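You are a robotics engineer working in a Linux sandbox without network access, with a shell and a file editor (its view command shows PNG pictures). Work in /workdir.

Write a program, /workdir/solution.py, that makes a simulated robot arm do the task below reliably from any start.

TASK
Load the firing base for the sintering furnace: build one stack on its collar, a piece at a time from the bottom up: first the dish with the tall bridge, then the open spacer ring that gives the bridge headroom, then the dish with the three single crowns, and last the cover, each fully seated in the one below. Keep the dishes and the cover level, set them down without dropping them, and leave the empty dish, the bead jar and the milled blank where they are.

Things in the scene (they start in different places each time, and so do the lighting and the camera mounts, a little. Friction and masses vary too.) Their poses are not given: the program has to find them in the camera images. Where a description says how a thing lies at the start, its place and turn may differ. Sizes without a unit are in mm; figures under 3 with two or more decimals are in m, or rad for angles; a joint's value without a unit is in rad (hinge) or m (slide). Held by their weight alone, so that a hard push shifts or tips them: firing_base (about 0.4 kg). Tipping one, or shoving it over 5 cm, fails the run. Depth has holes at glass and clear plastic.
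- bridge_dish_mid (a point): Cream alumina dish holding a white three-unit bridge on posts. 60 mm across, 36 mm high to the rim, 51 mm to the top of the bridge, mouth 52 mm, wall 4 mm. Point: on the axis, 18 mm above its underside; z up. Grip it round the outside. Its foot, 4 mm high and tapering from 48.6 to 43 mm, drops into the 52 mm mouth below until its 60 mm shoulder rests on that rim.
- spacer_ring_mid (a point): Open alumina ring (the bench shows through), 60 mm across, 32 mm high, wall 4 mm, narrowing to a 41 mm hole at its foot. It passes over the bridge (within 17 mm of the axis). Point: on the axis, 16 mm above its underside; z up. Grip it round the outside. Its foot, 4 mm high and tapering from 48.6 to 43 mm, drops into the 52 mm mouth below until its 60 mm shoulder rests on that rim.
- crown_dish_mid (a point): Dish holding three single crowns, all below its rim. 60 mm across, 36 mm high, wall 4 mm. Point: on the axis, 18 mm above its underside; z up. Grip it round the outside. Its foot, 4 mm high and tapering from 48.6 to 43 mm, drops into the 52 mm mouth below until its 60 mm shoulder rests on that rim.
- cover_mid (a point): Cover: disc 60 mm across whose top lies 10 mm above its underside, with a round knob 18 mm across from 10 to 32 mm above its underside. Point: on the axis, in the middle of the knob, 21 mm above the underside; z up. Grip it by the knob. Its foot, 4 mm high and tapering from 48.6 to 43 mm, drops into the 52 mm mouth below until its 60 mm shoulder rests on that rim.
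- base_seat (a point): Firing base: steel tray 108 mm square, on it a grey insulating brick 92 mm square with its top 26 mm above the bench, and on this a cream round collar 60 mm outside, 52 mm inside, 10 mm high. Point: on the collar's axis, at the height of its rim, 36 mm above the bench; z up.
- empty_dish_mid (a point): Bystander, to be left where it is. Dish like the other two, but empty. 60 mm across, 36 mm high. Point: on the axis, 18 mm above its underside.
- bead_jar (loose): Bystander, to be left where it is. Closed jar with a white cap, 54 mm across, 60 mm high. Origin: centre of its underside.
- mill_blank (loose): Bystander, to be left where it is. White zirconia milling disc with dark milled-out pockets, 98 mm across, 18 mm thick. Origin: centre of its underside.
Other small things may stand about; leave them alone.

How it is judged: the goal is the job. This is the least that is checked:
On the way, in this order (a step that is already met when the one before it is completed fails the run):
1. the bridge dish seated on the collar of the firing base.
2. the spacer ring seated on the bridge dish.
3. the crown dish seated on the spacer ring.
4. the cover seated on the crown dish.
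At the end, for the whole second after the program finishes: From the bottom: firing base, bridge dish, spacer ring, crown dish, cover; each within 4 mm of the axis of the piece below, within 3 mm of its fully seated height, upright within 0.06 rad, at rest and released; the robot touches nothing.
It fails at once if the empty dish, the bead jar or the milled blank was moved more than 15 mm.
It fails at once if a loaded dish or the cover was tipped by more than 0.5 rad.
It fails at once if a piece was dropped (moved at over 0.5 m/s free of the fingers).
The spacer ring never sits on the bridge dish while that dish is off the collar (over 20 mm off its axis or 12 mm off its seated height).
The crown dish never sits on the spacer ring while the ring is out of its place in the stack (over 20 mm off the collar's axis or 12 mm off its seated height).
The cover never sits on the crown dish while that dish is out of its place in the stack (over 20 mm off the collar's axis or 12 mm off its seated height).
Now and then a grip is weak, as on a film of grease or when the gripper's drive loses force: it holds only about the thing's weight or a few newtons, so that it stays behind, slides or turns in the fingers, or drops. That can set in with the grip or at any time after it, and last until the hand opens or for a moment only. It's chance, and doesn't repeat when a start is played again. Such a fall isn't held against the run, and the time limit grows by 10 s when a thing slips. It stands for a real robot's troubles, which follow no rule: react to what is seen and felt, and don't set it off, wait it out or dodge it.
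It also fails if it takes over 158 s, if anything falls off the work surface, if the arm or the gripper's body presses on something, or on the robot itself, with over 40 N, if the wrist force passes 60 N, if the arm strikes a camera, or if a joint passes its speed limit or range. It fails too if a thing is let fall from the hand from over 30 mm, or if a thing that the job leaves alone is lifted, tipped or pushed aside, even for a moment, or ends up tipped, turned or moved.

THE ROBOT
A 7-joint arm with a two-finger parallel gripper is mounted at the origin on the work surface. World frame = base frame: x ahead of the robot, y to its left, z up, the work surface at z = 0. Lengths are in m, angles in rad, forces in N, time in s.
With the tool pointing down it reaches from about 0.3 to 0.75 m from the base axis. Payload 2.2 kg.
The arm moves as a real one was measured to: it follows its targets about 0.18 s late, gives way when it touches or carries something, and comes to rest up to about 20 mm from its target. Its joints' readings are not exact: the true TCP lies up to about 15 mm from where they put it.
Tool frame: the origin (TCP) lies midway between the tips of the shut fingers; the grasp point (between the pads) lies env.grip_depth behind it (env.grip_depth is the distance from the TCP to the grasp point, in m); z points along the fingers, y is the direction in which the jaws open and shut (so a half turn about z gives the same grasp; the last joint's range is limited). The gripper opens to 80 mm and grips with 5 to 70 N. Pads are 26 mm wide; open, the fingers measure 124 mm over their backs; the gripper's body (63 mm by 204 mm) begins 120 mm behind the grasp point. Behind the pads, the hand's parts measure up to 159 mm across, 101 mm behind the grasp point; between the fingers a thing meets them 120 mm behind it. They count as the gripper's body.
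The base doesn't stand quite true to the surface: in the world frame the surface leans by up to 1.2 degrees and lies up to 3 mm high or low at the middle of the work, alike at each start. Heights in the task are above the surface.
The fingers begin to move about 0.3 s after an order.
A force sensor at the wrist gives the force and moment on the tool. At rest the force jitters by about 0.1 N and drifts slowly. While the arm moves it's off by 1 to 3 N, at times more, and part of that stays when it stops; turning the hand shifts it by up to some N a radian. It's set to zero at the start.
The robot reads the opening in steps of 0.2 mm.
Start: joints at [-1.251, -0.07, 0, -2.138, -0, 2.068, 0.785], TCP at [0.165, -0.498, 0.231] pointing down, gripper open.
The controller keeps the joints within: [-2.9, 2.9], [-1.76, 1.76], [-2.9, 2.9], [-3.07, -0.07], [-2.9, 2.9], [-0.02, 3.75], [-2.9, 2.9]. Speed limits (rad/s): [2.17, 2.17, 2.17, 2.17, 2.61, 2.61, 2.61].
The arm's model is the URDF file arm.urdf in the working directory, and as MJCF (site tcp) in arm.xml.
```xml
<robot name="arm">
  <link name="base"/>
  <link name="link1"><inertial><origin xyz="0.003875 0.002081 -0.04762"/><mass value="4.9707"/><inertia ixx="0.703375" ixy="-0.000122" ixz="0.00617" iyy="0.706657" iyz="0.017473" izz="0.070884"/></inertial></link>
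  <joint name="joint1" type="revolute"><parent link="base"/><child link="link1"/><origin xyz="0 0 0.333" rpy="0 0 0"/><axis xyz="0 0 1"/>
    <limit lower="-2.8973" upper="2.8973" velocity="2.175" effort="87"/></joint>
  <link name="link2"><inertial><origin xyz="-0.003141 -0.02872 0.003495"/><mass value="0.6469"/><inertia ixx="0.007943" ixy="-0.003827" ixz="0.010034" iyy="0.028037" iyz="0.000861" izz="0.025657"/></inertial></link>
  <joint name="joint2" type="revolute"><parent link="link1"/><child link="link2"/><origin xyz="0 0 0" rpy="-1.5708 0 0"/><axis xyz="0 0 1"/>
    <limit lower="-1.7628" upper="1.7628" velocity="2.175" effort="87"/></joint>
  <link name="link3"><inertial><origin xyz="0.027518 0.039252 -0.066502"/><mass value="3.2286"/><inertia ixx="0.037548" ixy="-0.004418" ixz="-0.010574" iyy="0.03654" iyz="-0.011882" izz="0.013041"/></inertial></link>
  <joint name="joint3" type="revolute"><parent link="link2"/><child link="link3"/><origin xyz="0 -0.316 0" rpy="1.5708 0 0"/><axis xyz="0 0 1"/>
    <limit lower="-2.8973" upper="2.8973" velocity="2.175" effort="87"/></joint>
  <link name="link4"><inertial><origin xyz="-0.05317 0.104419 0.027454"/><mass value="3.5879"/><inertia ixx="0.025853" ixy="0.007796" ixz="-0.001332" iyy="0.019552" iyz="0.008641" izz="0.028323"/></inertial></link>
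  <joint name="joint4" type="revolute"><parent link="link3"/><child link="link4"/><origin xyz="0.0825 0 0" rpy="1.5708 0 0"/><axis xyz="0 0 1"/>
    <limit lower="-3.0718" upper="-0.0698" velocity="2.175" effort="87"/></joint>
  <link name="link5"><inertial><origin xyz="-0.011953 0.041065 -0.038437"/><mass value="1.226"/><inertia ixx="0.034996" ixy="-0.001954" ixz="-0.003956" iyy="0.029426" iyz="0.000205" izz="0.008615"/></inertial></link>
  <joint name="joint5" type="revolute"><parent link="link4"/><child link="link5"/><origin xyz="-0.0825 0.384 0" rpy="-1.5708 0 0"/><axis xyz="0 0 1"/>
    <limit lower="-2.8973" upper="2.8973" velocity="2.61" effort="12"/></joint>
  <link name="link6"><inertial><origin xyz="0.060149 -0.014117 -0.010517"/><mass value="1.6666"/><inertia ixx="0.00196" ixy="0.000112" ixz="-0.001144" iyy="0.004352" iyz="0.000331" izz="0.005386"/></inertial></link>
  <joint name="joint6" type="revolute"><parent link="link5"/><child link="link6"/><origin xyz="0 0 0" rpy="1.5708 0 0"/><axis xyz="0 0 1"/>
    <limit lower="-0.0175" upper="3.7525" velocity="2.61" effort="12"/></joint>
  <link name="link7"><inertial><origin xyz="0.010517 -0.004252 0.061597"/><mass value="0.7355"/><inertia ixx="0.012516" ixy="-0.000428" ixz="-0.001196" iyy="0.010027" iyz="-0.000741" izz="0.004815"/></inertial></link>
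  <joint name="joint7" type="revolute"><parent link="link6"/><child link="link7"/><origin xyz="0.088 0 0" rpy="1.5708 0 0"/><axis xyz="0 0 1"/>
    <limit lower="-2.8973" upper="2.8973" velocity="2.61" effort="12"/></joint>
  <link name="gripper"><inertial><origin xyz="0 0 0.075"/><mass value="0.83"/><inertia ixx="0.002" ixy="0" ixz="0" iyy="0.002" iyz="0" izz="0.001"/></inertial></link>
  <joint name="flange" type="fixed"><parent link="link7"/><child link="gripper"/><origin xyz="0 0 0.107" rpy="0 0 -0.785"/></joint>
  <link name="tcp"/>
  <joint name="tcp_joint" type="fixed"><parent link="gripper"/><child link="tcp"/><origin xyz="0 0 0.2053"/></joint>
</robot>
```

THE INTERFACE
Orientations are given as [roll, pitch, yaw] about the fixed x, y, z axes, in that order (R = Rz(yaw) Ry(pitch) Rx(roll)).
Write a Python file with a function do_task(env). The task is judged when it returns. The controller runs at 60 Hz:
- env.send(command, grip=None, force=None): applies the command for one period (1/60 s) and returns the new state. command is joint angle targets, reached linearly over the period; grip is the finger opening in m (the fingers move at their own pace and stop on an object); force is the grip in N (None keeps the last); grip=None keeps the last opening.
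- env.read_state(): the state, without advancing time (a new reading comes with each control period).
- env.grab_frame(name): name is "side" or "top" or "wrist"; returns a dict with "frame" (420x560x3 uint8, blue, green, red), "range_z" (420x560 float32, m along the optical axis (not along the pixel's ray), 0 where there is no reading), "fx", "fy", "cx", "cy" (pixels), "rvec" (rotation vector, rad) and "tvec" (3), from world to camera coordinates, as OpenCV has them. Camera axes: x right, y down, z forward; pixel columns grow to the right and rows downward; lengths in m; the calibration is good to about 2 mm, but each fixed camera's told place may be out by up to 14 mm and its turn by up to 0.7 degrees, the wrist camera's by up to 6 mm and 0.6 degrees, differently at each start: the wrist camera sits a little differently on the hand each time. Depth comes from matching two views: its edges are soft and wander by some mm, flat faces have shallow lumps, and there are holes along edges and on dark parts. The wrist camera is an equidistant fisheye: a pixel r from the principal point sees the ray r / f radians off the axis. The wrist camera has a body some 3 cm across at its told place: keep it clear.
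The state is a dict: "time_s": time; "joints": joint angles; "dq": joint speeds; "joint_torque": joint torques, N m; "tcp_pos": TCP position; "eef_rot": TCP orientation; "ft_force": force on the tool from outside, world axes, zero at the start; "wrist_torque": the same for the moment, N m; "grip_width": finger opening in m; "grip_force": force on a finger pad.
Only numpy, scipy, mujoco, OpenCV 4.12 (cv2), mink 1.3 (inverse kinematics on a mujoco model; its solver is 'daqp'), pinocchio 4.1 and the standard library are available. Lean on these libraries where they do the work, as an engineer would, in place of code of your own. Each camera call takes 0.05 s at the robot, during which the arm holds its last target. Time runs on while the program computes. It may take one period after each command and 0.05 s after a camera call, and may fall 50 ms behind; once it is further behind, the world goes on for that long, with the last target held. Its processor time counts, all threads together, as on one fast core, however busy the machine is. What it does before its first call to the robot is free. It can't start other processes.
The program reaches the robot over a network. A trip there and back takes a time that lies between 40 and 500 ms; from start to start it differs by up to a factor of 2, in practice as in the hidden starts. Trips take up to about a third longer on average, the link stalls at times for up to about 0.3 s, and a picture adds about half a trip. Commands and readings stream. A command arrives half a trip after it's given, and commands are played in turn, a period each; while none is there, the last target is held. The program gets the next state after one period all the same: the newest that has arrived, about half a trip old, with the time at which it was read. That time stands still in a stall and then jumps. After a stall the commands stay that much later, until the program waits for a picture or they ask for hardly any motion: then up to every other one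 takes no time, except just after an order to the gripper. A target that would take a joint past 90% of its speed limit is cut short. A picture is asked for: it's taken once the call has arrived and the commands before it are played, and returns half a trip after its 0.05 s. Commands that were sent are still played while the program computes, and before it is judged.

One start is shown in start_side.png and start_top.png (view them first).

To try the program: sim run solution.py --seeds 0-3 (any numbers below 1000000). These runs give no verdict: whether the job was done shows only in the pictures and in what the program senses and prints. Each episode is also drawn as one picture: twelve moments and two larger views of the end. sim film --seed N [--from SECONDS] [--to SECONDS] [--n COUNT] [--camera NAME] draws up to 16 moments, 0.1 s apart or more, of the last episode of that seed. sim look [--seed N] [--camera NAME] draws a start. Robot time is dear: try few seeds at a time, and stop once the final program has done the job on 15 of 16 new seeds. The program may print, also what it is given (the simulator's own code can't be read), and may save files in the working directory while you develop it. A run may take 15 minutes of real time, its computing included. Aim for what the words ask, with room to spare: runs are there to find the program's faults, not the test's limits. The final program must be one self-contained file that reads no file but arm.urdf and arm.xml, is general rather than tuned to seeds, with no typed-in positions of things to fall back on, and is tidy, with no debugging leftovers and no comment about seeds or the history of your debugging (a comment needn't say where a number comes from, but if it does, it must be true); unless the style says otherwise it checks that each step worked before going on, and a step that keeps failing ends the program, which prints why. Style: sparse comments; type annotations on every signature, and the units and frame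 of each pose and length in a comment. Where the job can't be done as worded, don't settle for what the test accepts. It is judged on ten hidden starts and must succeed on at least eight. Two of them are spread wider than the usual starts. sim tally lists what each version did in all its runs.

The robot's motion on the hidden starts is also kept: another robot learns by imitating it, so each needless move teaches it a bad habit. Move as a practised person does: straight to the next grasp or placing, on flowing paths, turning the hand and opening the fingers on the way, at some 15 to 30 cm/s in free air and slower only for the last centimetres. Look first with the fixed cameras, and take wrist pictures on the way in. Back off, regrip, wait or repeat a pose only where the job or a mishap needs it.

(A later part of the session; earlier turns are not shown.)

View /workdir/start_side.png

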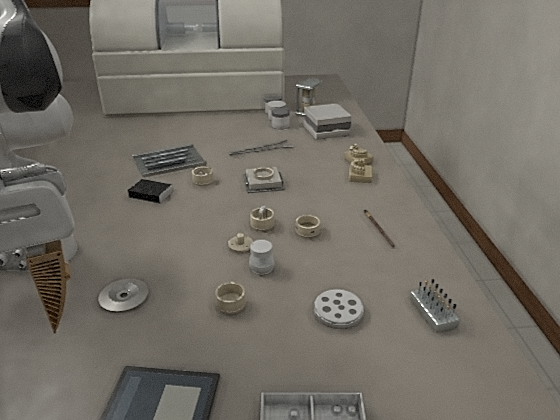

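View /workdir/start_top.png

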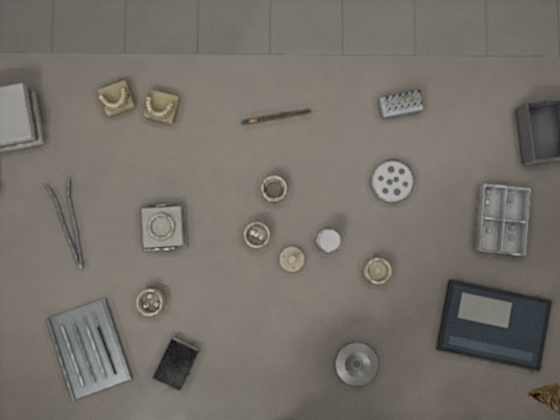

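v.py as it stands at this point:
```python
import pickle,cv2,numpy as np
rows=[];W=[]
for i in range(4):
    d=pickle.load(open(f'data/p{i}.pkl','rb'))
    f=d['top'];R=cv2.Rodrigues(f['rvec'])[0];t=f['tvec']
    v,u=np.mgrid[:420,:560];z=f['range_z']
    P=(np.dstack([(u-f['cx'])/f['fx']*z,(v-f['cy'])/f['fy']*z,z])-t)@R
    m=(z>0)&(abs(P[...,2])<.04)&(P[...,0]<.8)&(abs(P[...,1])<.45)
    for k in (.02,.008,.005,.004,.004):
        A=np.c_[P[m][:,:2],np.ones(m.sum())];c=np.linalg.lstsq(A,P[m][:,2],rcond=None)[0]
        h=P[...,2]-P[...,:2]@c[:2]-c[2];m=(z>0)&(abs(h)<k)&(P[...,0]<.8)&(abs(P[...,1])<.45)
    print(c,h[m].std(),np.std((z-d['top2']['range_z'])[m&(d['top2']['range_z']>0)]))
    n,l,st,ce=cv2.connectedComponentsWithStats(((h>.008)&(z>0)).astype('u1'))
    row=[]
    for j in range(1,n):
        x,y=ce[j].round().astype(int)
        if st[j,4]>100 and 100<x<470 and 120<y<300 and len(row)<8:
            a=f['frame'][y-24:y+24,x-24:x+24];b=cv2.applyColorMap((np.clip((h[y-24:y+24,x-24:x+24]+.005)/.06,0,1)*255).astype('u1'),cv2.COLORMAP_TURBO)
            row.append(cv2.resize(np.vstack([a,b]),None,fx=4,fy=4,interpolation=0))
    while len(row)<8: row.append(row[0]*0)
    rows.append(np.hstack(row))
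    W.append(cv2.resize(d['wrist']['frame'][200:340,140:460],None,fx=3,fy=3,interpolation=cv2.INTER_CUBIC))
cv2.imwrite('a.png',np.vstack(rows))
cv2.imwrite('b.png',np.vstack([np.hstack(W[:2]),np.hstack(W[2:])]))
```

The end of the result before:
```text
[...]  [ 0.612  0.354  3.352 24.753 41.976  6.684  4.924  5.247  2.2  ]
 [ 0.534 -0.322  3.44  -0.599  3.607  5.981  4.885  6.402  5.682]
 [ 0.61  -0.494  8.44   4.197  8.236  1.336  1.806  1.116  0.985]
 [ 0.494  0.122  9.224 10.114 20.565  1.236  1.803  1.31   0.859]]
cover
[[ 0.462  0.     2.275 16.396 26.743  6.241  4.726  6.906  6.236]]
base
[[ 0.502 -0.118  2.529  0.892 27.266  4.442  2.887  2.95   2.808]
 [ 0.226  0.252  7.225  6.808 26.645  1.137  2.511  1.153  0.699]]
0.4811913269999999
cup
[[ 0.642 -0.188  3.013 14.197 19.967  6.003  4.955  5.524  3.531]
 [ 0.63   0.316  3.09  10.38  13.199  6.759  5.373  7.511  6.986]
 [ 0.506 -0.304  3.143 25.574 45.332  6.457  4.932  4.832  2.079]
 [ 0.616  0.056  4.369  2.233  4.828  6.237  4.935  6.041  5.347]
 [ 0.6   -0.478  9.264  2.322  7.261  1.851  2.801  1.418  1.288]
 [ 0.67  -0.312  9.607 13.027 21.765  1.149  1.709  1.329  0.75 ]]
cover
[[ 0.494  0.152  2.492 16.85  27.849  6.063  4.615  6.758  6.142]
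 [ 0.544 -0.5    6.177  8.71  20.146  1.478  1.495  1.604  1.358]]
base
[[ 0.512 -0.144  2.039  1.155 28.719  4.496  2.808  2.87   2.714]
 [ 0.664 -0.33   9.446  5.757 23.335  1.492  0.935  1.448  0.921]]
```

```bash
cd /workdir; (sed '/^if __name__/,$d' surv.py; cat <<'E'
import mujoco, mink, pickle, time
from scipy.spatial.transform import Rotation as Ro
cv2.setNumThreads(1)
M=mujoco.MjModel.from_xml_path('arm.xml')
def do_task(env):
    cfg=mink.Configuration(M);task=mink.FrameTask('tcp','site',1.,1.,lm_damping=1e-6);post=mink.PostureTask(M,[0,0,.02,0,0,0,0]);post.set_target(np.zeros(7))
    s=env.read_state();cfg.update(s['joints'])
    D={'top':env.grab_frame('top'),'w0':env.grab_frame('wrist'),'s0':s,'log':[],'pics':[]}
    t=time.process_time();o=survey(D['top']);print('cpu',time.process_time()-t)
    cur=np.r_[s['tcp_pos'],s['eef_rot'][2]]
    def step(p):
        task.set_target(mink.SE3.from_rotation_and_translation(mink.SO3.from_rpy_radians(np.pi,0,p[3]),p[:3]))
        for _ in range(2): cfg.integrate_inplace(mink.solve_ik(cfg,[task,post],1.,'daqp',limits=[]),1.)
        s=env.send(cfg.q.copy());D['log'].append((p.copy(),cfg.q.copy(),s))
    def go(g,T,hold=.6):
        nonlocal cur
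        g=np.array(g);n=int(T*60)
        for k in range(1,n+1):
            u=k/n;step(cur+(g-cur)*u**3*(10-15*u+6*u*u))
        cur=g
        for k in range(int(hold*60)):step(g)
    def pic(n):
        f=env.grab_frame('wrist');D['pics'].append((n,f,env.read_state(),len(D['log'])))
    tg=[c[:2] for c in o['cup'][:4]]+[o['cover'][0][:2],o['base'][0][:2]]
    for i,(x,y) in enumerate(tg):
        yaw=[0,.8,-.8,0,.5,-.5][i]
        go([x,y,.15,yaw],.6+np.hypot(x-cur[0],y-cur[1])/.25,0);pic('move')
        go(cur,.05,.7);pic('hi')
        go([x,y,.10,yaw],.7,.8);pic('lo')
        if i==5:
            for d in ([.003,0,0,0],[0,.003,0,0],[0,0,.003,0],[-.003,0,0,0],[0,-.003,0,0],[0,0,-.003,0],[0,0,0,1.2]):
                go(cur+d,.3+d[3],.7);pic('small')
        go([cur[0],cur[1],.15,cur[3]],.6,0)
    import os
    pickle.dump(D,open(f'data/h{len([x for x in os.listdir("data") if x[0]=="h"])}.pkl','wb'))
E
) > probe2.py; sim run probe2.py --seeds 4-4;sim run probe2.py --seeds 5-5; python -c "import matplotlib"
```

```text
seed 4: ran (43.18 s, 0.37 s of it while the program computed)
  peaks (forces smoothed over 0.04 s; joint_speed as a share of its limit): {'wrist_N': 1.23, 'joint_speed': 0.55}
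  printed:
    cpu 0.5030931160000001
seed 4 drawn, picture: /workdir/pics/film_5_4.png
1 run
seed 5: ran (44.3 s, 0.42 s of it while the program computed)
  peaks (forces smoothed over 0.04 s; joint_speed as a share of its limit): {'wrist_N': 1.58, 'joint_speed': 0.84}
  printed:
    cpu 0.671049333
seed 5 drawn, picture: /workdir/pics/film_6_5.png
1 run
Traceback (most recent call last):
  File "<string>", line 1, in <module>
    import matplotlib
ModuleNotFoundError: No module named 'matplotlib'
```

```bash
cd /workdir; cat > plot.py <<'E'
import cv2,numpy as np
def plot(panels,fn,W=1800,Hh=260):
    out=[]
    for title,t,Y in panels:
        Y=np.asarray(Y).reshape(len(t),-1);t=np.asarray(t);im=np.full((Hh,W,3),255,'u1');lo,hi=np.nanmin(Y),np.nanmax(Y);hi+=1e-9
        for s in np.arange(np.ceil(t[0]),t[-1]):
            x=int((s-t[0])/(t[-1]-t[0])*W);cv2.line(im,(x,0),(x,Hh),(225,)*3);cv2.putText(im,'%d'%s,(x,Hh-3),0,.35,(0,0,0))
        y0=int(Hh-10-(0-lo)/(hi-lo)*(Hh-20));cv2.line(im,(0,y0),(W,y0),(150,)*3)
        for j in range(Y.shape[1]):
            p=np.c_[(t-t[0])/(t[-1]-t[0])*W,Hh-10-(Y[:,j]-lo)/(hi-lo)*(Hh-20)].astype('i4')
            cv2.polylines(im,[p],False,[(0,0,255),(0,160,0),(255,0,0),(0,0,0),(200,0,200),(0,180,220),(200,180,0)][j%7],1,cv2.LINE_AA)
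        cv2.putText(im,f'{title} [{lo:.4g},{hi:.4g}]',(5,15),0,.5,(0,0,0));out.append(im)
    cv2.imwrite(fn,np.vstack(out))
E
cat > v.py <<'E'
import pickle,cv2,numpy as np
from plot import plot
np.set_printoptions(precision=2,suppress=True,linewidth=170)
for n in (1,0):
  D=pickle.load(open(f'data/h{n}.pkl','rb'));L=D['log']
  g=lambda k:np.array([l[2][k] for l in L]);P=np.array([l[0] for l in L]);Q=np.array([l[1] for l in L]);t=np.arange(len(L))/60
  for nm,f,s,i in D['pics']:
    if nm!='move':print(nm,(s['tcp_pos']-P[i-1,:3])*1e3,(s['joints']-Q[i-1])*1e3,s['ft_force'])
plot([('p',t,P[:,:3]),('err',t,(g('tcp_pos')-P[:,:3])*1e3),('err lag 13',t[13:],(g('tcp_pos')[13:]-P[:-13,:3])*1e3),('qerr lag',t[13:],(g('joints')[13:]-Q[:-13])*1e3),('F',t,g('ft_force'))],'a.png')
im=[p[1]['frame'] for p in D['pics'] if p[0]=='lo']+[p[1]['frame'] for p in D['pics'] if p[0]=='move'][:3]
cv2.imwrite('b.png',np.vstack([np.hstack(im[i:i+3]) for i in (0,3,6)]))
E
python v.py
```

View /workdir/a.png

View /workdir/b.png

```text
hi [-3.82  0.24 -4.89] [ -2.57 -10.15   3.73 -30.1    0.01  27.43  20.88] [-1.53 -2.62  0.34]
lo [-2.96  0.43 -5.91] [ -2.58  13.78   3.73   8.16   0.   -12.    20.86] [-1.15 -2.06  0.16]
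hi [ 0.99  1.19 -5.96] [ 10.53  26.09  -7.53  21.23   0.02 -17.27  21.98] [-0.56 -4.21  0.25]
lo [-2.9   3.05 -4.1 ] [ 10.54   8.96  -7.54   4.12   0.01 -13.09  21.97] [-0.68 -3.66 -0.19]
hi [-7.98 -2.04 -4.39] [ -2.98  -7.53   2.08 -18.76   0.01  -0.35 -20.99] [-1.03 -0.94  0.07]
lo [-3.81 -1.17 -4.72] [ -2.97  12.34   2.08   6.39   0.01 -14.58 -20.87] [-0.63 -0.59  0.15]
hi [-0.04  1.33 -7.36] [ 8.32 14.98 -5.85 -2.85  0.01 12.44 21.76] [-1.3  -2.19  0.24]
lo [-3.52  2.09 -3.89] [  8.31   9.04  -5.85   3.8    0.01 -12.44  21.75] [-1.3  -2.27  0.18]
hi [-2.15 -2.59 -5.23] [ -2.    -8.52   0.37 -28.76   0.01  27.63 -18.64] [-0.93 -3.55 -0.13]
lo [-1.5  -2.16 -6.17] [ -2.    15.02   0.37   9.58   0.01 -11.87 -18.63] [-1.23 -3.28  0.19]
hi [-4.02  0.53 -4.83] [ 10.1  -10.89 -10.4  -30.96   0.01  27.35 -20.62] [-1.14 -0.97 -0.22]
lo [-3.29  0.16 -5.77] [ 10.1   12.74 -10.4    6.99   0.   -12.07 -20.34] [-1.24 -1.42 -0.03]
small [-6.22  0.14 -5.75] [  8.89   4.97 -10.4   -4.89   0.01  -7.72 -21.1 ] [-1.05 -1.22 -0.06]
small [-5.8  -1.2  -5.75] [  4.13   6.91  -7.78  -1.9    0.02  -8.75 -22.45] [-1.11 -1.34  0.06]
small [-5.79 -1.2  -8.75] [  4.13  11.41  -7.78  -3.79   0.01  -2.36 -22.45] [-1.24 -1.46  0.19]
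small [-2.76 -1.2  -8.66] [  5.32  19.06  -7.77   8.06   0.01  -6.42 -21.25] [-1.48 -1.58  0.02]
small [-2.76  1.79 -8.66] [ 10.1   17.1   -7.77   5.09   0.01  -5.4  -16.47] [-1.44 -1.26  0.06]
small [-2.76  1.79 -5.66] [ 10.1   12.58  -7.77   6.98   0.01 -11.81 -16.47] [-1.36 -1.45  0.1 ]
small [-2.68  1.76 -5.64] [ 10.09  12.58  -7.79   6.99   0.01 -11.57  21.85] [-1.   -3.88  0.14]
hi [-8.74  3.15 -2.82] [ -2.46 -14.83   4.41 -20.71   0.01  -4.56  21.39] [ 3.31 -1.04 -0.09]
lo [-3.81  1.84 -3.23] [ -2.46   7.59   4.41   2.97   0.   -12.93  21.37] [ 3.44 -0.81  0.06]
hi [-3.52  0.83 -5.18] [ -1.5   -8.09   4.41 -28.02   0.    27.98  21.89] [5.1  0.5  0.18]
lo [-2.98  1.07 -5.77] [ -1.51  14.16   4.41   8.64   0.   -11.52  21.85] [5.16 0.48 0.12]
hi [-2.19  1.3  -5.3 ] [  9.42  17.36  -9.49   9.95   0.01 -13.95 -20.45] [ 1.34 -0.47  0.15]
lo [-3.89  2.02 -3.81] [  9.42   8.08  -9.49   3.02   0.01 -13.26 -20.39] [ 0.7  -0.97  0.49]
hi [-3.4   1.38 -5.17] [  1.74 -12.39   0.44 -34.97   0.    28.02  21.49] [ 3.08 -0.77  0.01]
lo [-2.6   1.42 -6.69] [  1.74  14.78   0.44  10.42   0.01 -11.77  21.48] [ 2.91 -1.02  0.26]
hi [ 2.27 -0.86 -6.82] [  7.13  29.85  -7.31  31.49   0.01 -19.39  20.49] [ 4.07 -0.42 -0.15]
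lo [-2.54  0.23 -5.41] [  7.14  12.97  -7.31   9.38   0.01 -12.8   20.48] [ 4.57 -0.45  0.17]
hi [-0.55 -1.45 -6.19] [ -4.46  23.56   2.6   16.81   0.01 -16.91 -21.48] [ 1.86 -1.03 -0.02]
lo [-2.75 -2.77 -4.82] [ -4.46  12.6    2.59   7.02   0.01 -14.85 -21.44] [ 1.7  -1.06  0.17]
small [-5.47 -2.6  -4.74] [ -1.37   5.97   2.59  -1.77   0.01 -11.65 -18.34] [ 1.77 -1.37 -0.04]
small [-5.28 -5.48 -4.68] [ -6.35   1.88   2.59  -7.23   0.01  -9.6  -22.65] [ 1.69 -0.99 -0.25]
small [-4.58 -5.04 -7.07] [ -6.36   7.46   2.6   -7.67   0.01  -2.04 -22.65] [ 1.64 -1.23  0.02]
small [-2.24 -3.97 -7.07] [ -6.97  14.1    2.59   1.11   0.01  -4.18 -23.02] [ 1.79 -1.17 -0.27]
small [-2.24 -0.97 -7.07] [ -1.98  18.24   2.6    6.56   0.01  -5.5  -18.02] [ 1.89 -1.1   0.17]
small [-2.24 -0.97 -4.07] [ -1.97  12.6    2.6    8.55   0.01 -13.12 -18.02] [ 1.58 -1.16  0.12]
small [-2.24 -0.97 -4.07] [ -1.98  12.6    2.6    8.55   0.01 -13.12  20.75] [4.66 0.13 0.13]
```

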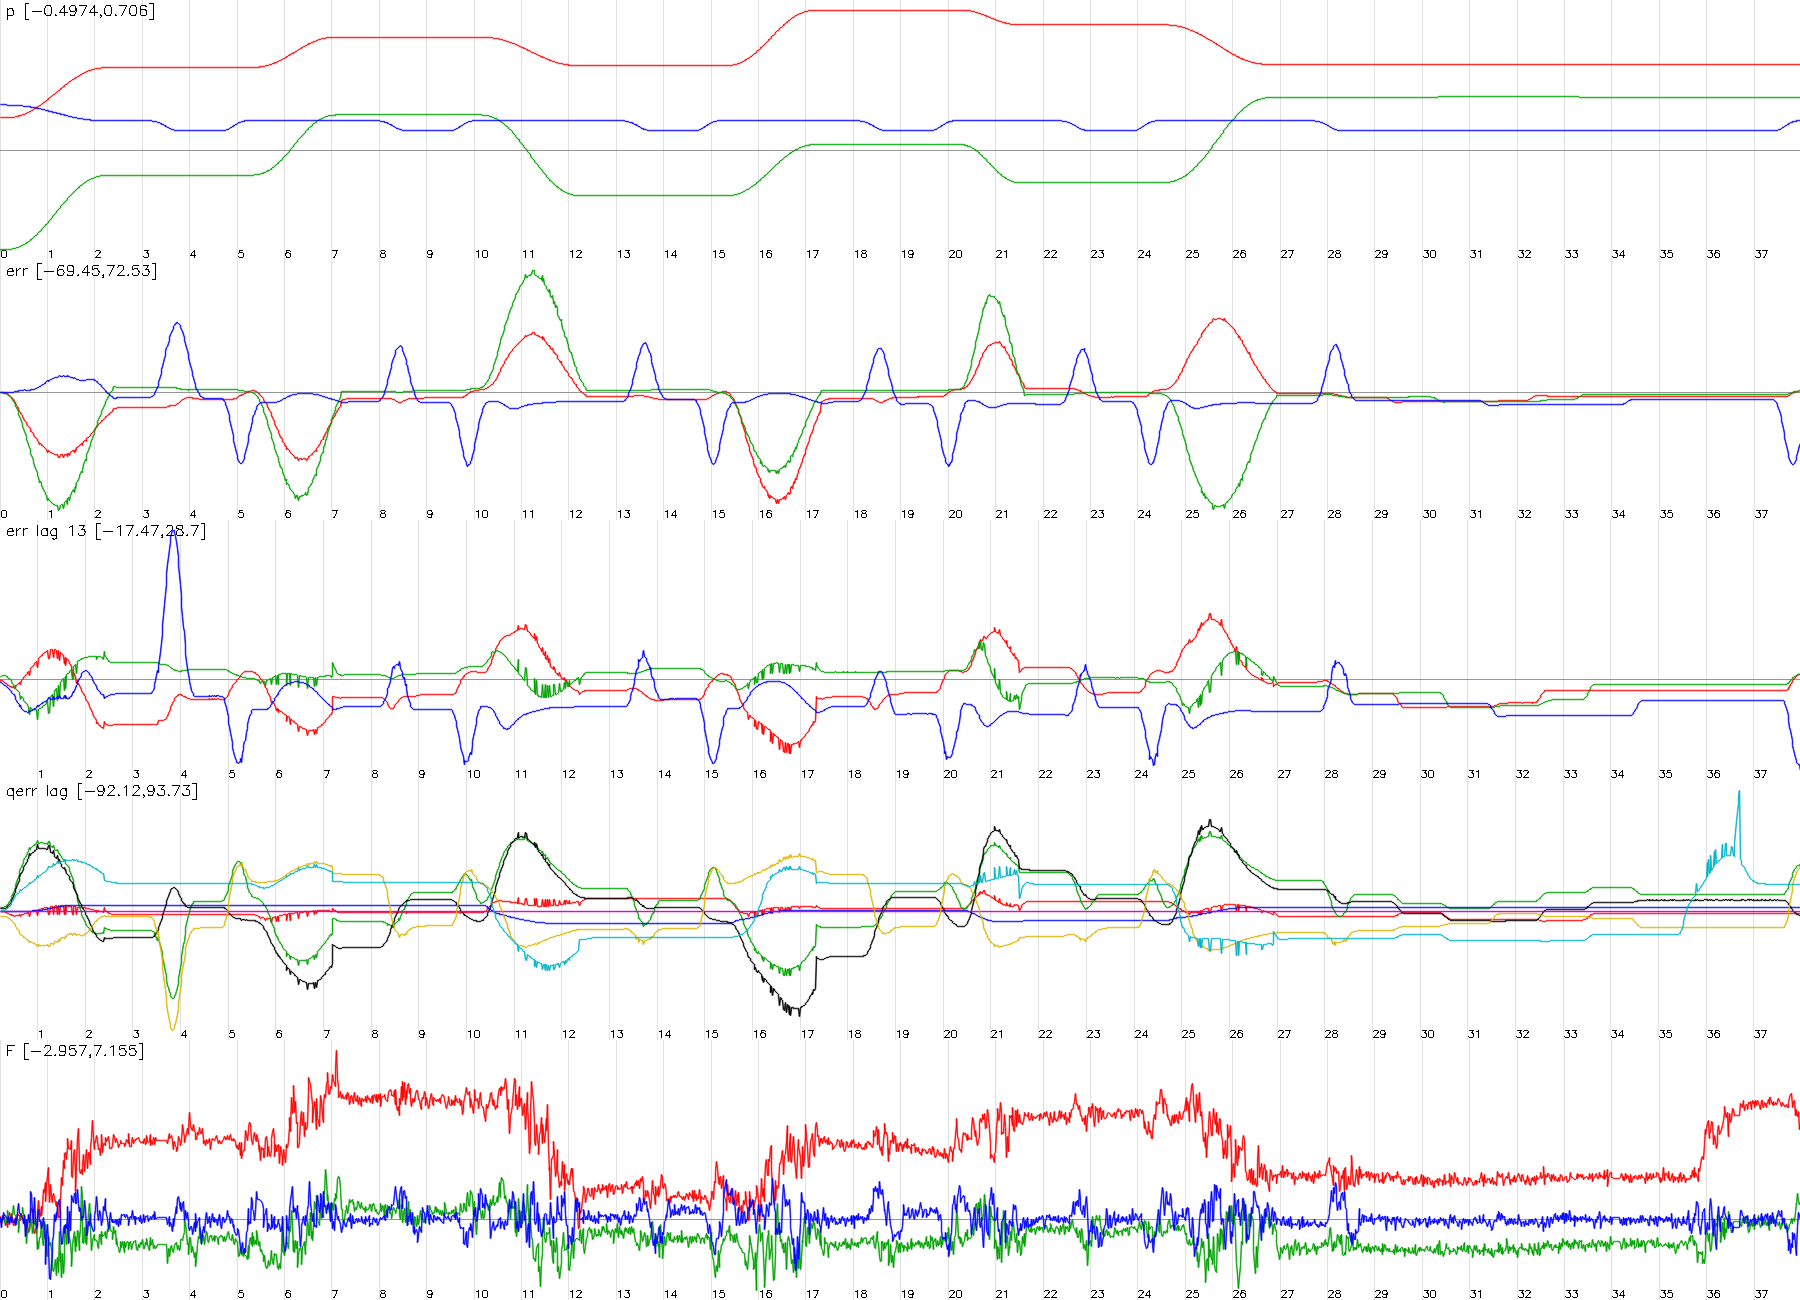

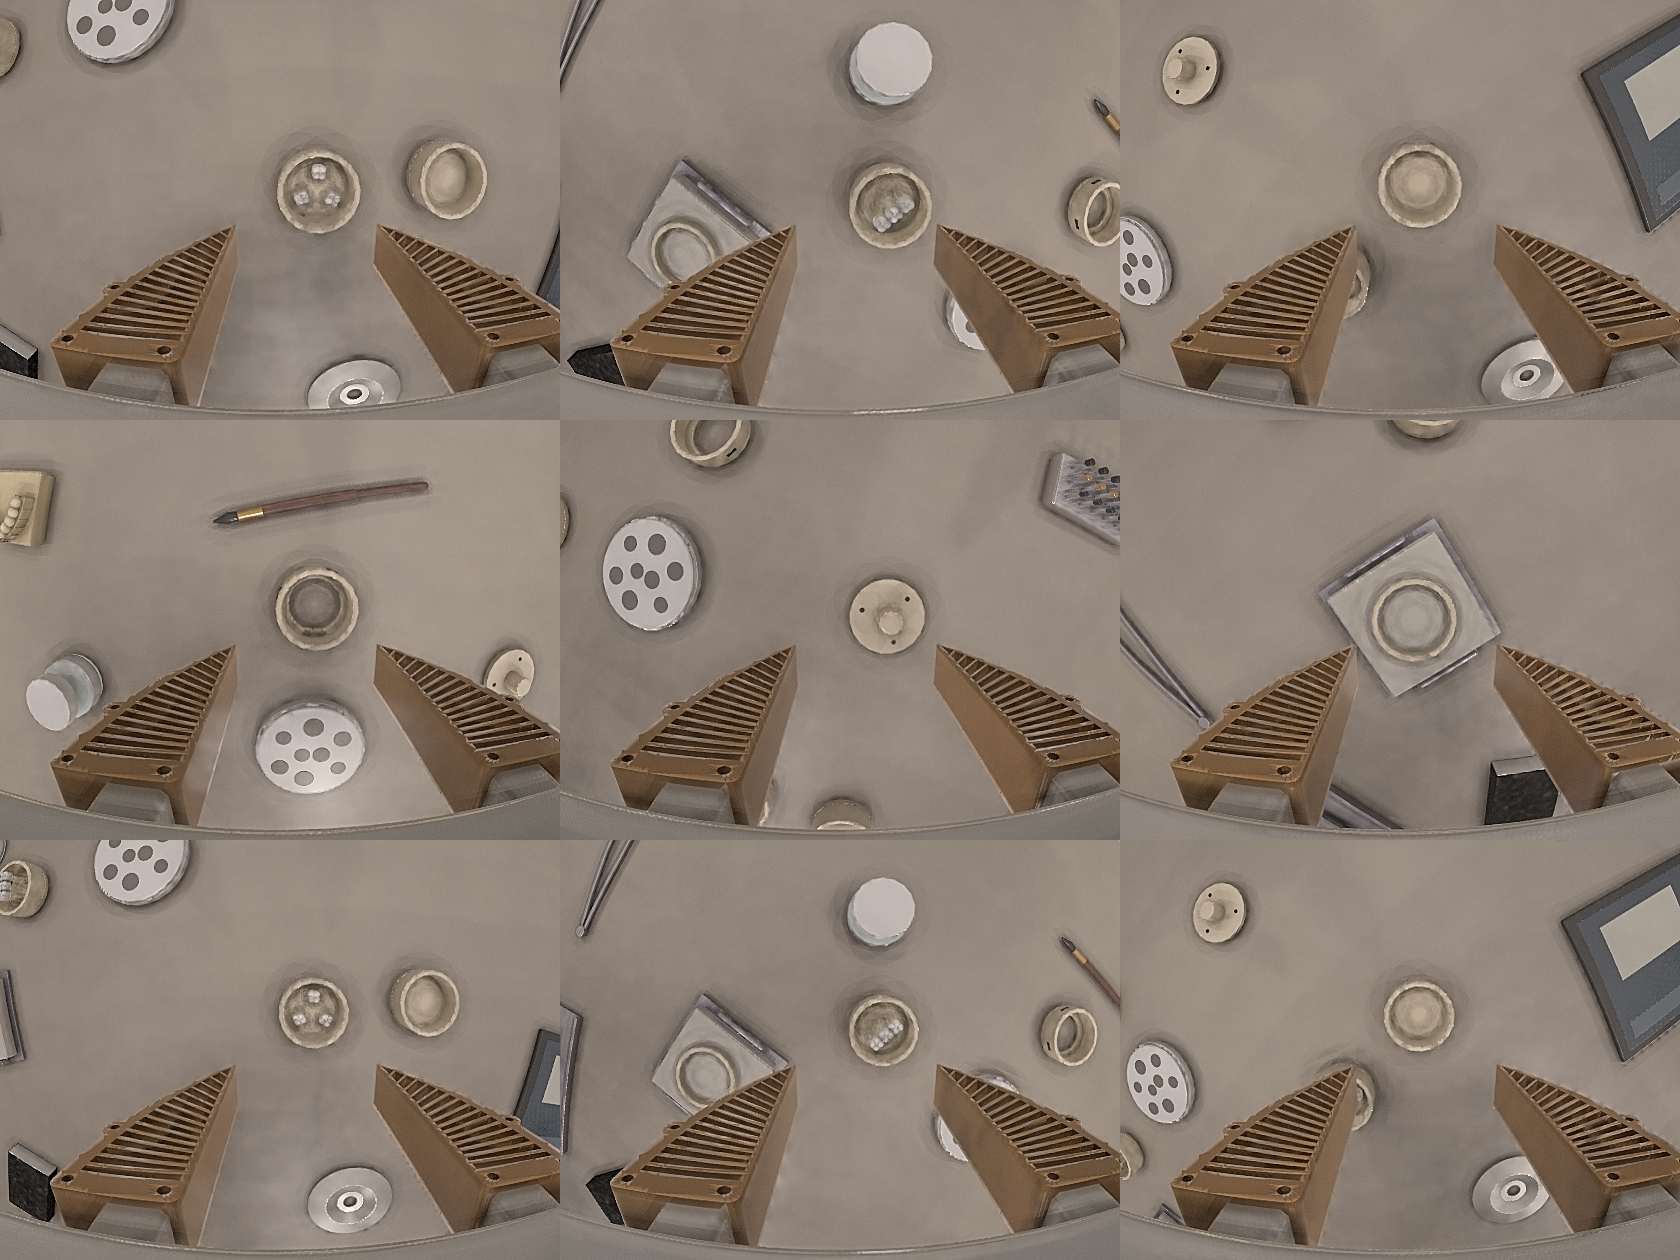

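```bash
cd /workdir; cat > idn.py <<'E'
import pickle,numpy as np,mujoco
from plot import plot
from scipy.optimize import least_squares
from scipy.signal import savgol_filter
np.set_printoptions(precision=3,suppress=True,linewidth=170)
M=mujoco.MjModel.from_xml_path('arm.xml');d=mujoco.MjData(M)
R=[]
for n in (0,1):
  D=pickle.load(open(f'data/h{n}.pkl','rb'));L=D['log']
  g=lambda k:np.array([l[2][k] for l in L]);Q=np.array([l[1] for l in L]);t=np.arange(len(L))/60
  q,dq,tau,ts=g('joints'),g('dq'),g('joint_torque'),g('time_s');ddq=savgol_filter(dq,7,2,deriv=1,delta=1/60,axis=0)
  G=[];J=[];I=[];JF=[]
  for a,b,c in zip(q,dq,ddq):
    d.qpos[:]=a;d.qvel[:]=b;mujoco.mj_forward(M,d);G.append(d.qfrc_bias.copy());j=np.zeros((6,7));mujoco.mj_jacSite(M,d,j[:3],j[3:],0);J.append(j)
    r=np.zeros(7);mujoco.mj_mulM(M,d,r,c);I.append(r)
  G=np.array(G);J=np.array(J);I=np.array(I)
  R.append(dict(q=q,dq=dq,tau=tau,ts=ts,G=G,J=J,I=I,Q=Q,pics=[p[3] for p in D['pics']]))
pickle.dump(R,open('data/idn.pkl','wb'))
plot([('tau-G',t,tau-G),('tau-G-I',t,tau-G-I),('dq',t,dq),('dt',t[1:],np.diff(ts)),('e',t[3:],Q[:-3]-q[3:])],'a.png')
print(np.diff(ts)[:200]*120)
E
python idn.py
```

View /workdir/a.png

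```text
[ 3.     2.004  1.992  2.004  2.004  1.992  2.004  2.004  1.992  2.004  2.004  1.992  1.008  3.     1.992  2.004  2.004  1.992  2.004  2.004  1.992  1.008  3.     1.992
  2.004  2.004  1.992  1.008  3.     1.992  2.004  2.004  1.992  2.004  0.996  3.     2.004  2.004  1.992  2.004  2.004  1.992  2.004  2.004  1.992  2.004  2.004  1.992
  2.004  2.004  1.992  2.004  2.004  1.992  2.004  2.004  1.992  2.004  2.004  1.992  1.008  3.     1.992  2.004  2.004  1.992  2.004  2.004  1.992  2.004  2.004  1.992
  1.008  3.     1.992  2.004  2.004  1.992  2.004  2.004  1.992  2.004  2.004  1.992  2.004  2.004  1.992  2.004  2.004  1.992  0.     0.     0.     8.004  2.004  1.992
  2.004  2.004  1.992  2.004  2.004  1.992  2.004  2.004  1.992  2.004  2.004  1.992  2.004  2.004  0.996  3.     2.004  1.992  2.004  2.004  1.992  1.008  3.     0.996
  3.     0.996  3.     2.004  2.004  1.992  2.004  2.004  1.992  2.004  2.004  0.996  2.004  3.     1.992  2.004  2.004  1.992  2.004  2.004  1.992  2.004  2.004  1.992
  1.008  3.     1.992  2.004  2.004  1.992  2.004  2.004  1.992  2.004  2.004  0.996  3.     2.004  1.992  2.004  2.004  0.996  3.     2.004  1.992  2.004  2.004  0.996
  3.     0.996  3.     1.008  3.     1.992  2.004  0.996  3.     2.004  2.004  1.992  2.004  2.004  1.992  2.004  0.996  3.     2.004  2.004  1.992  2.004  2.004  1.992
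  0.     0.     0.     0.     0.    11.004  3.     2.004]
```

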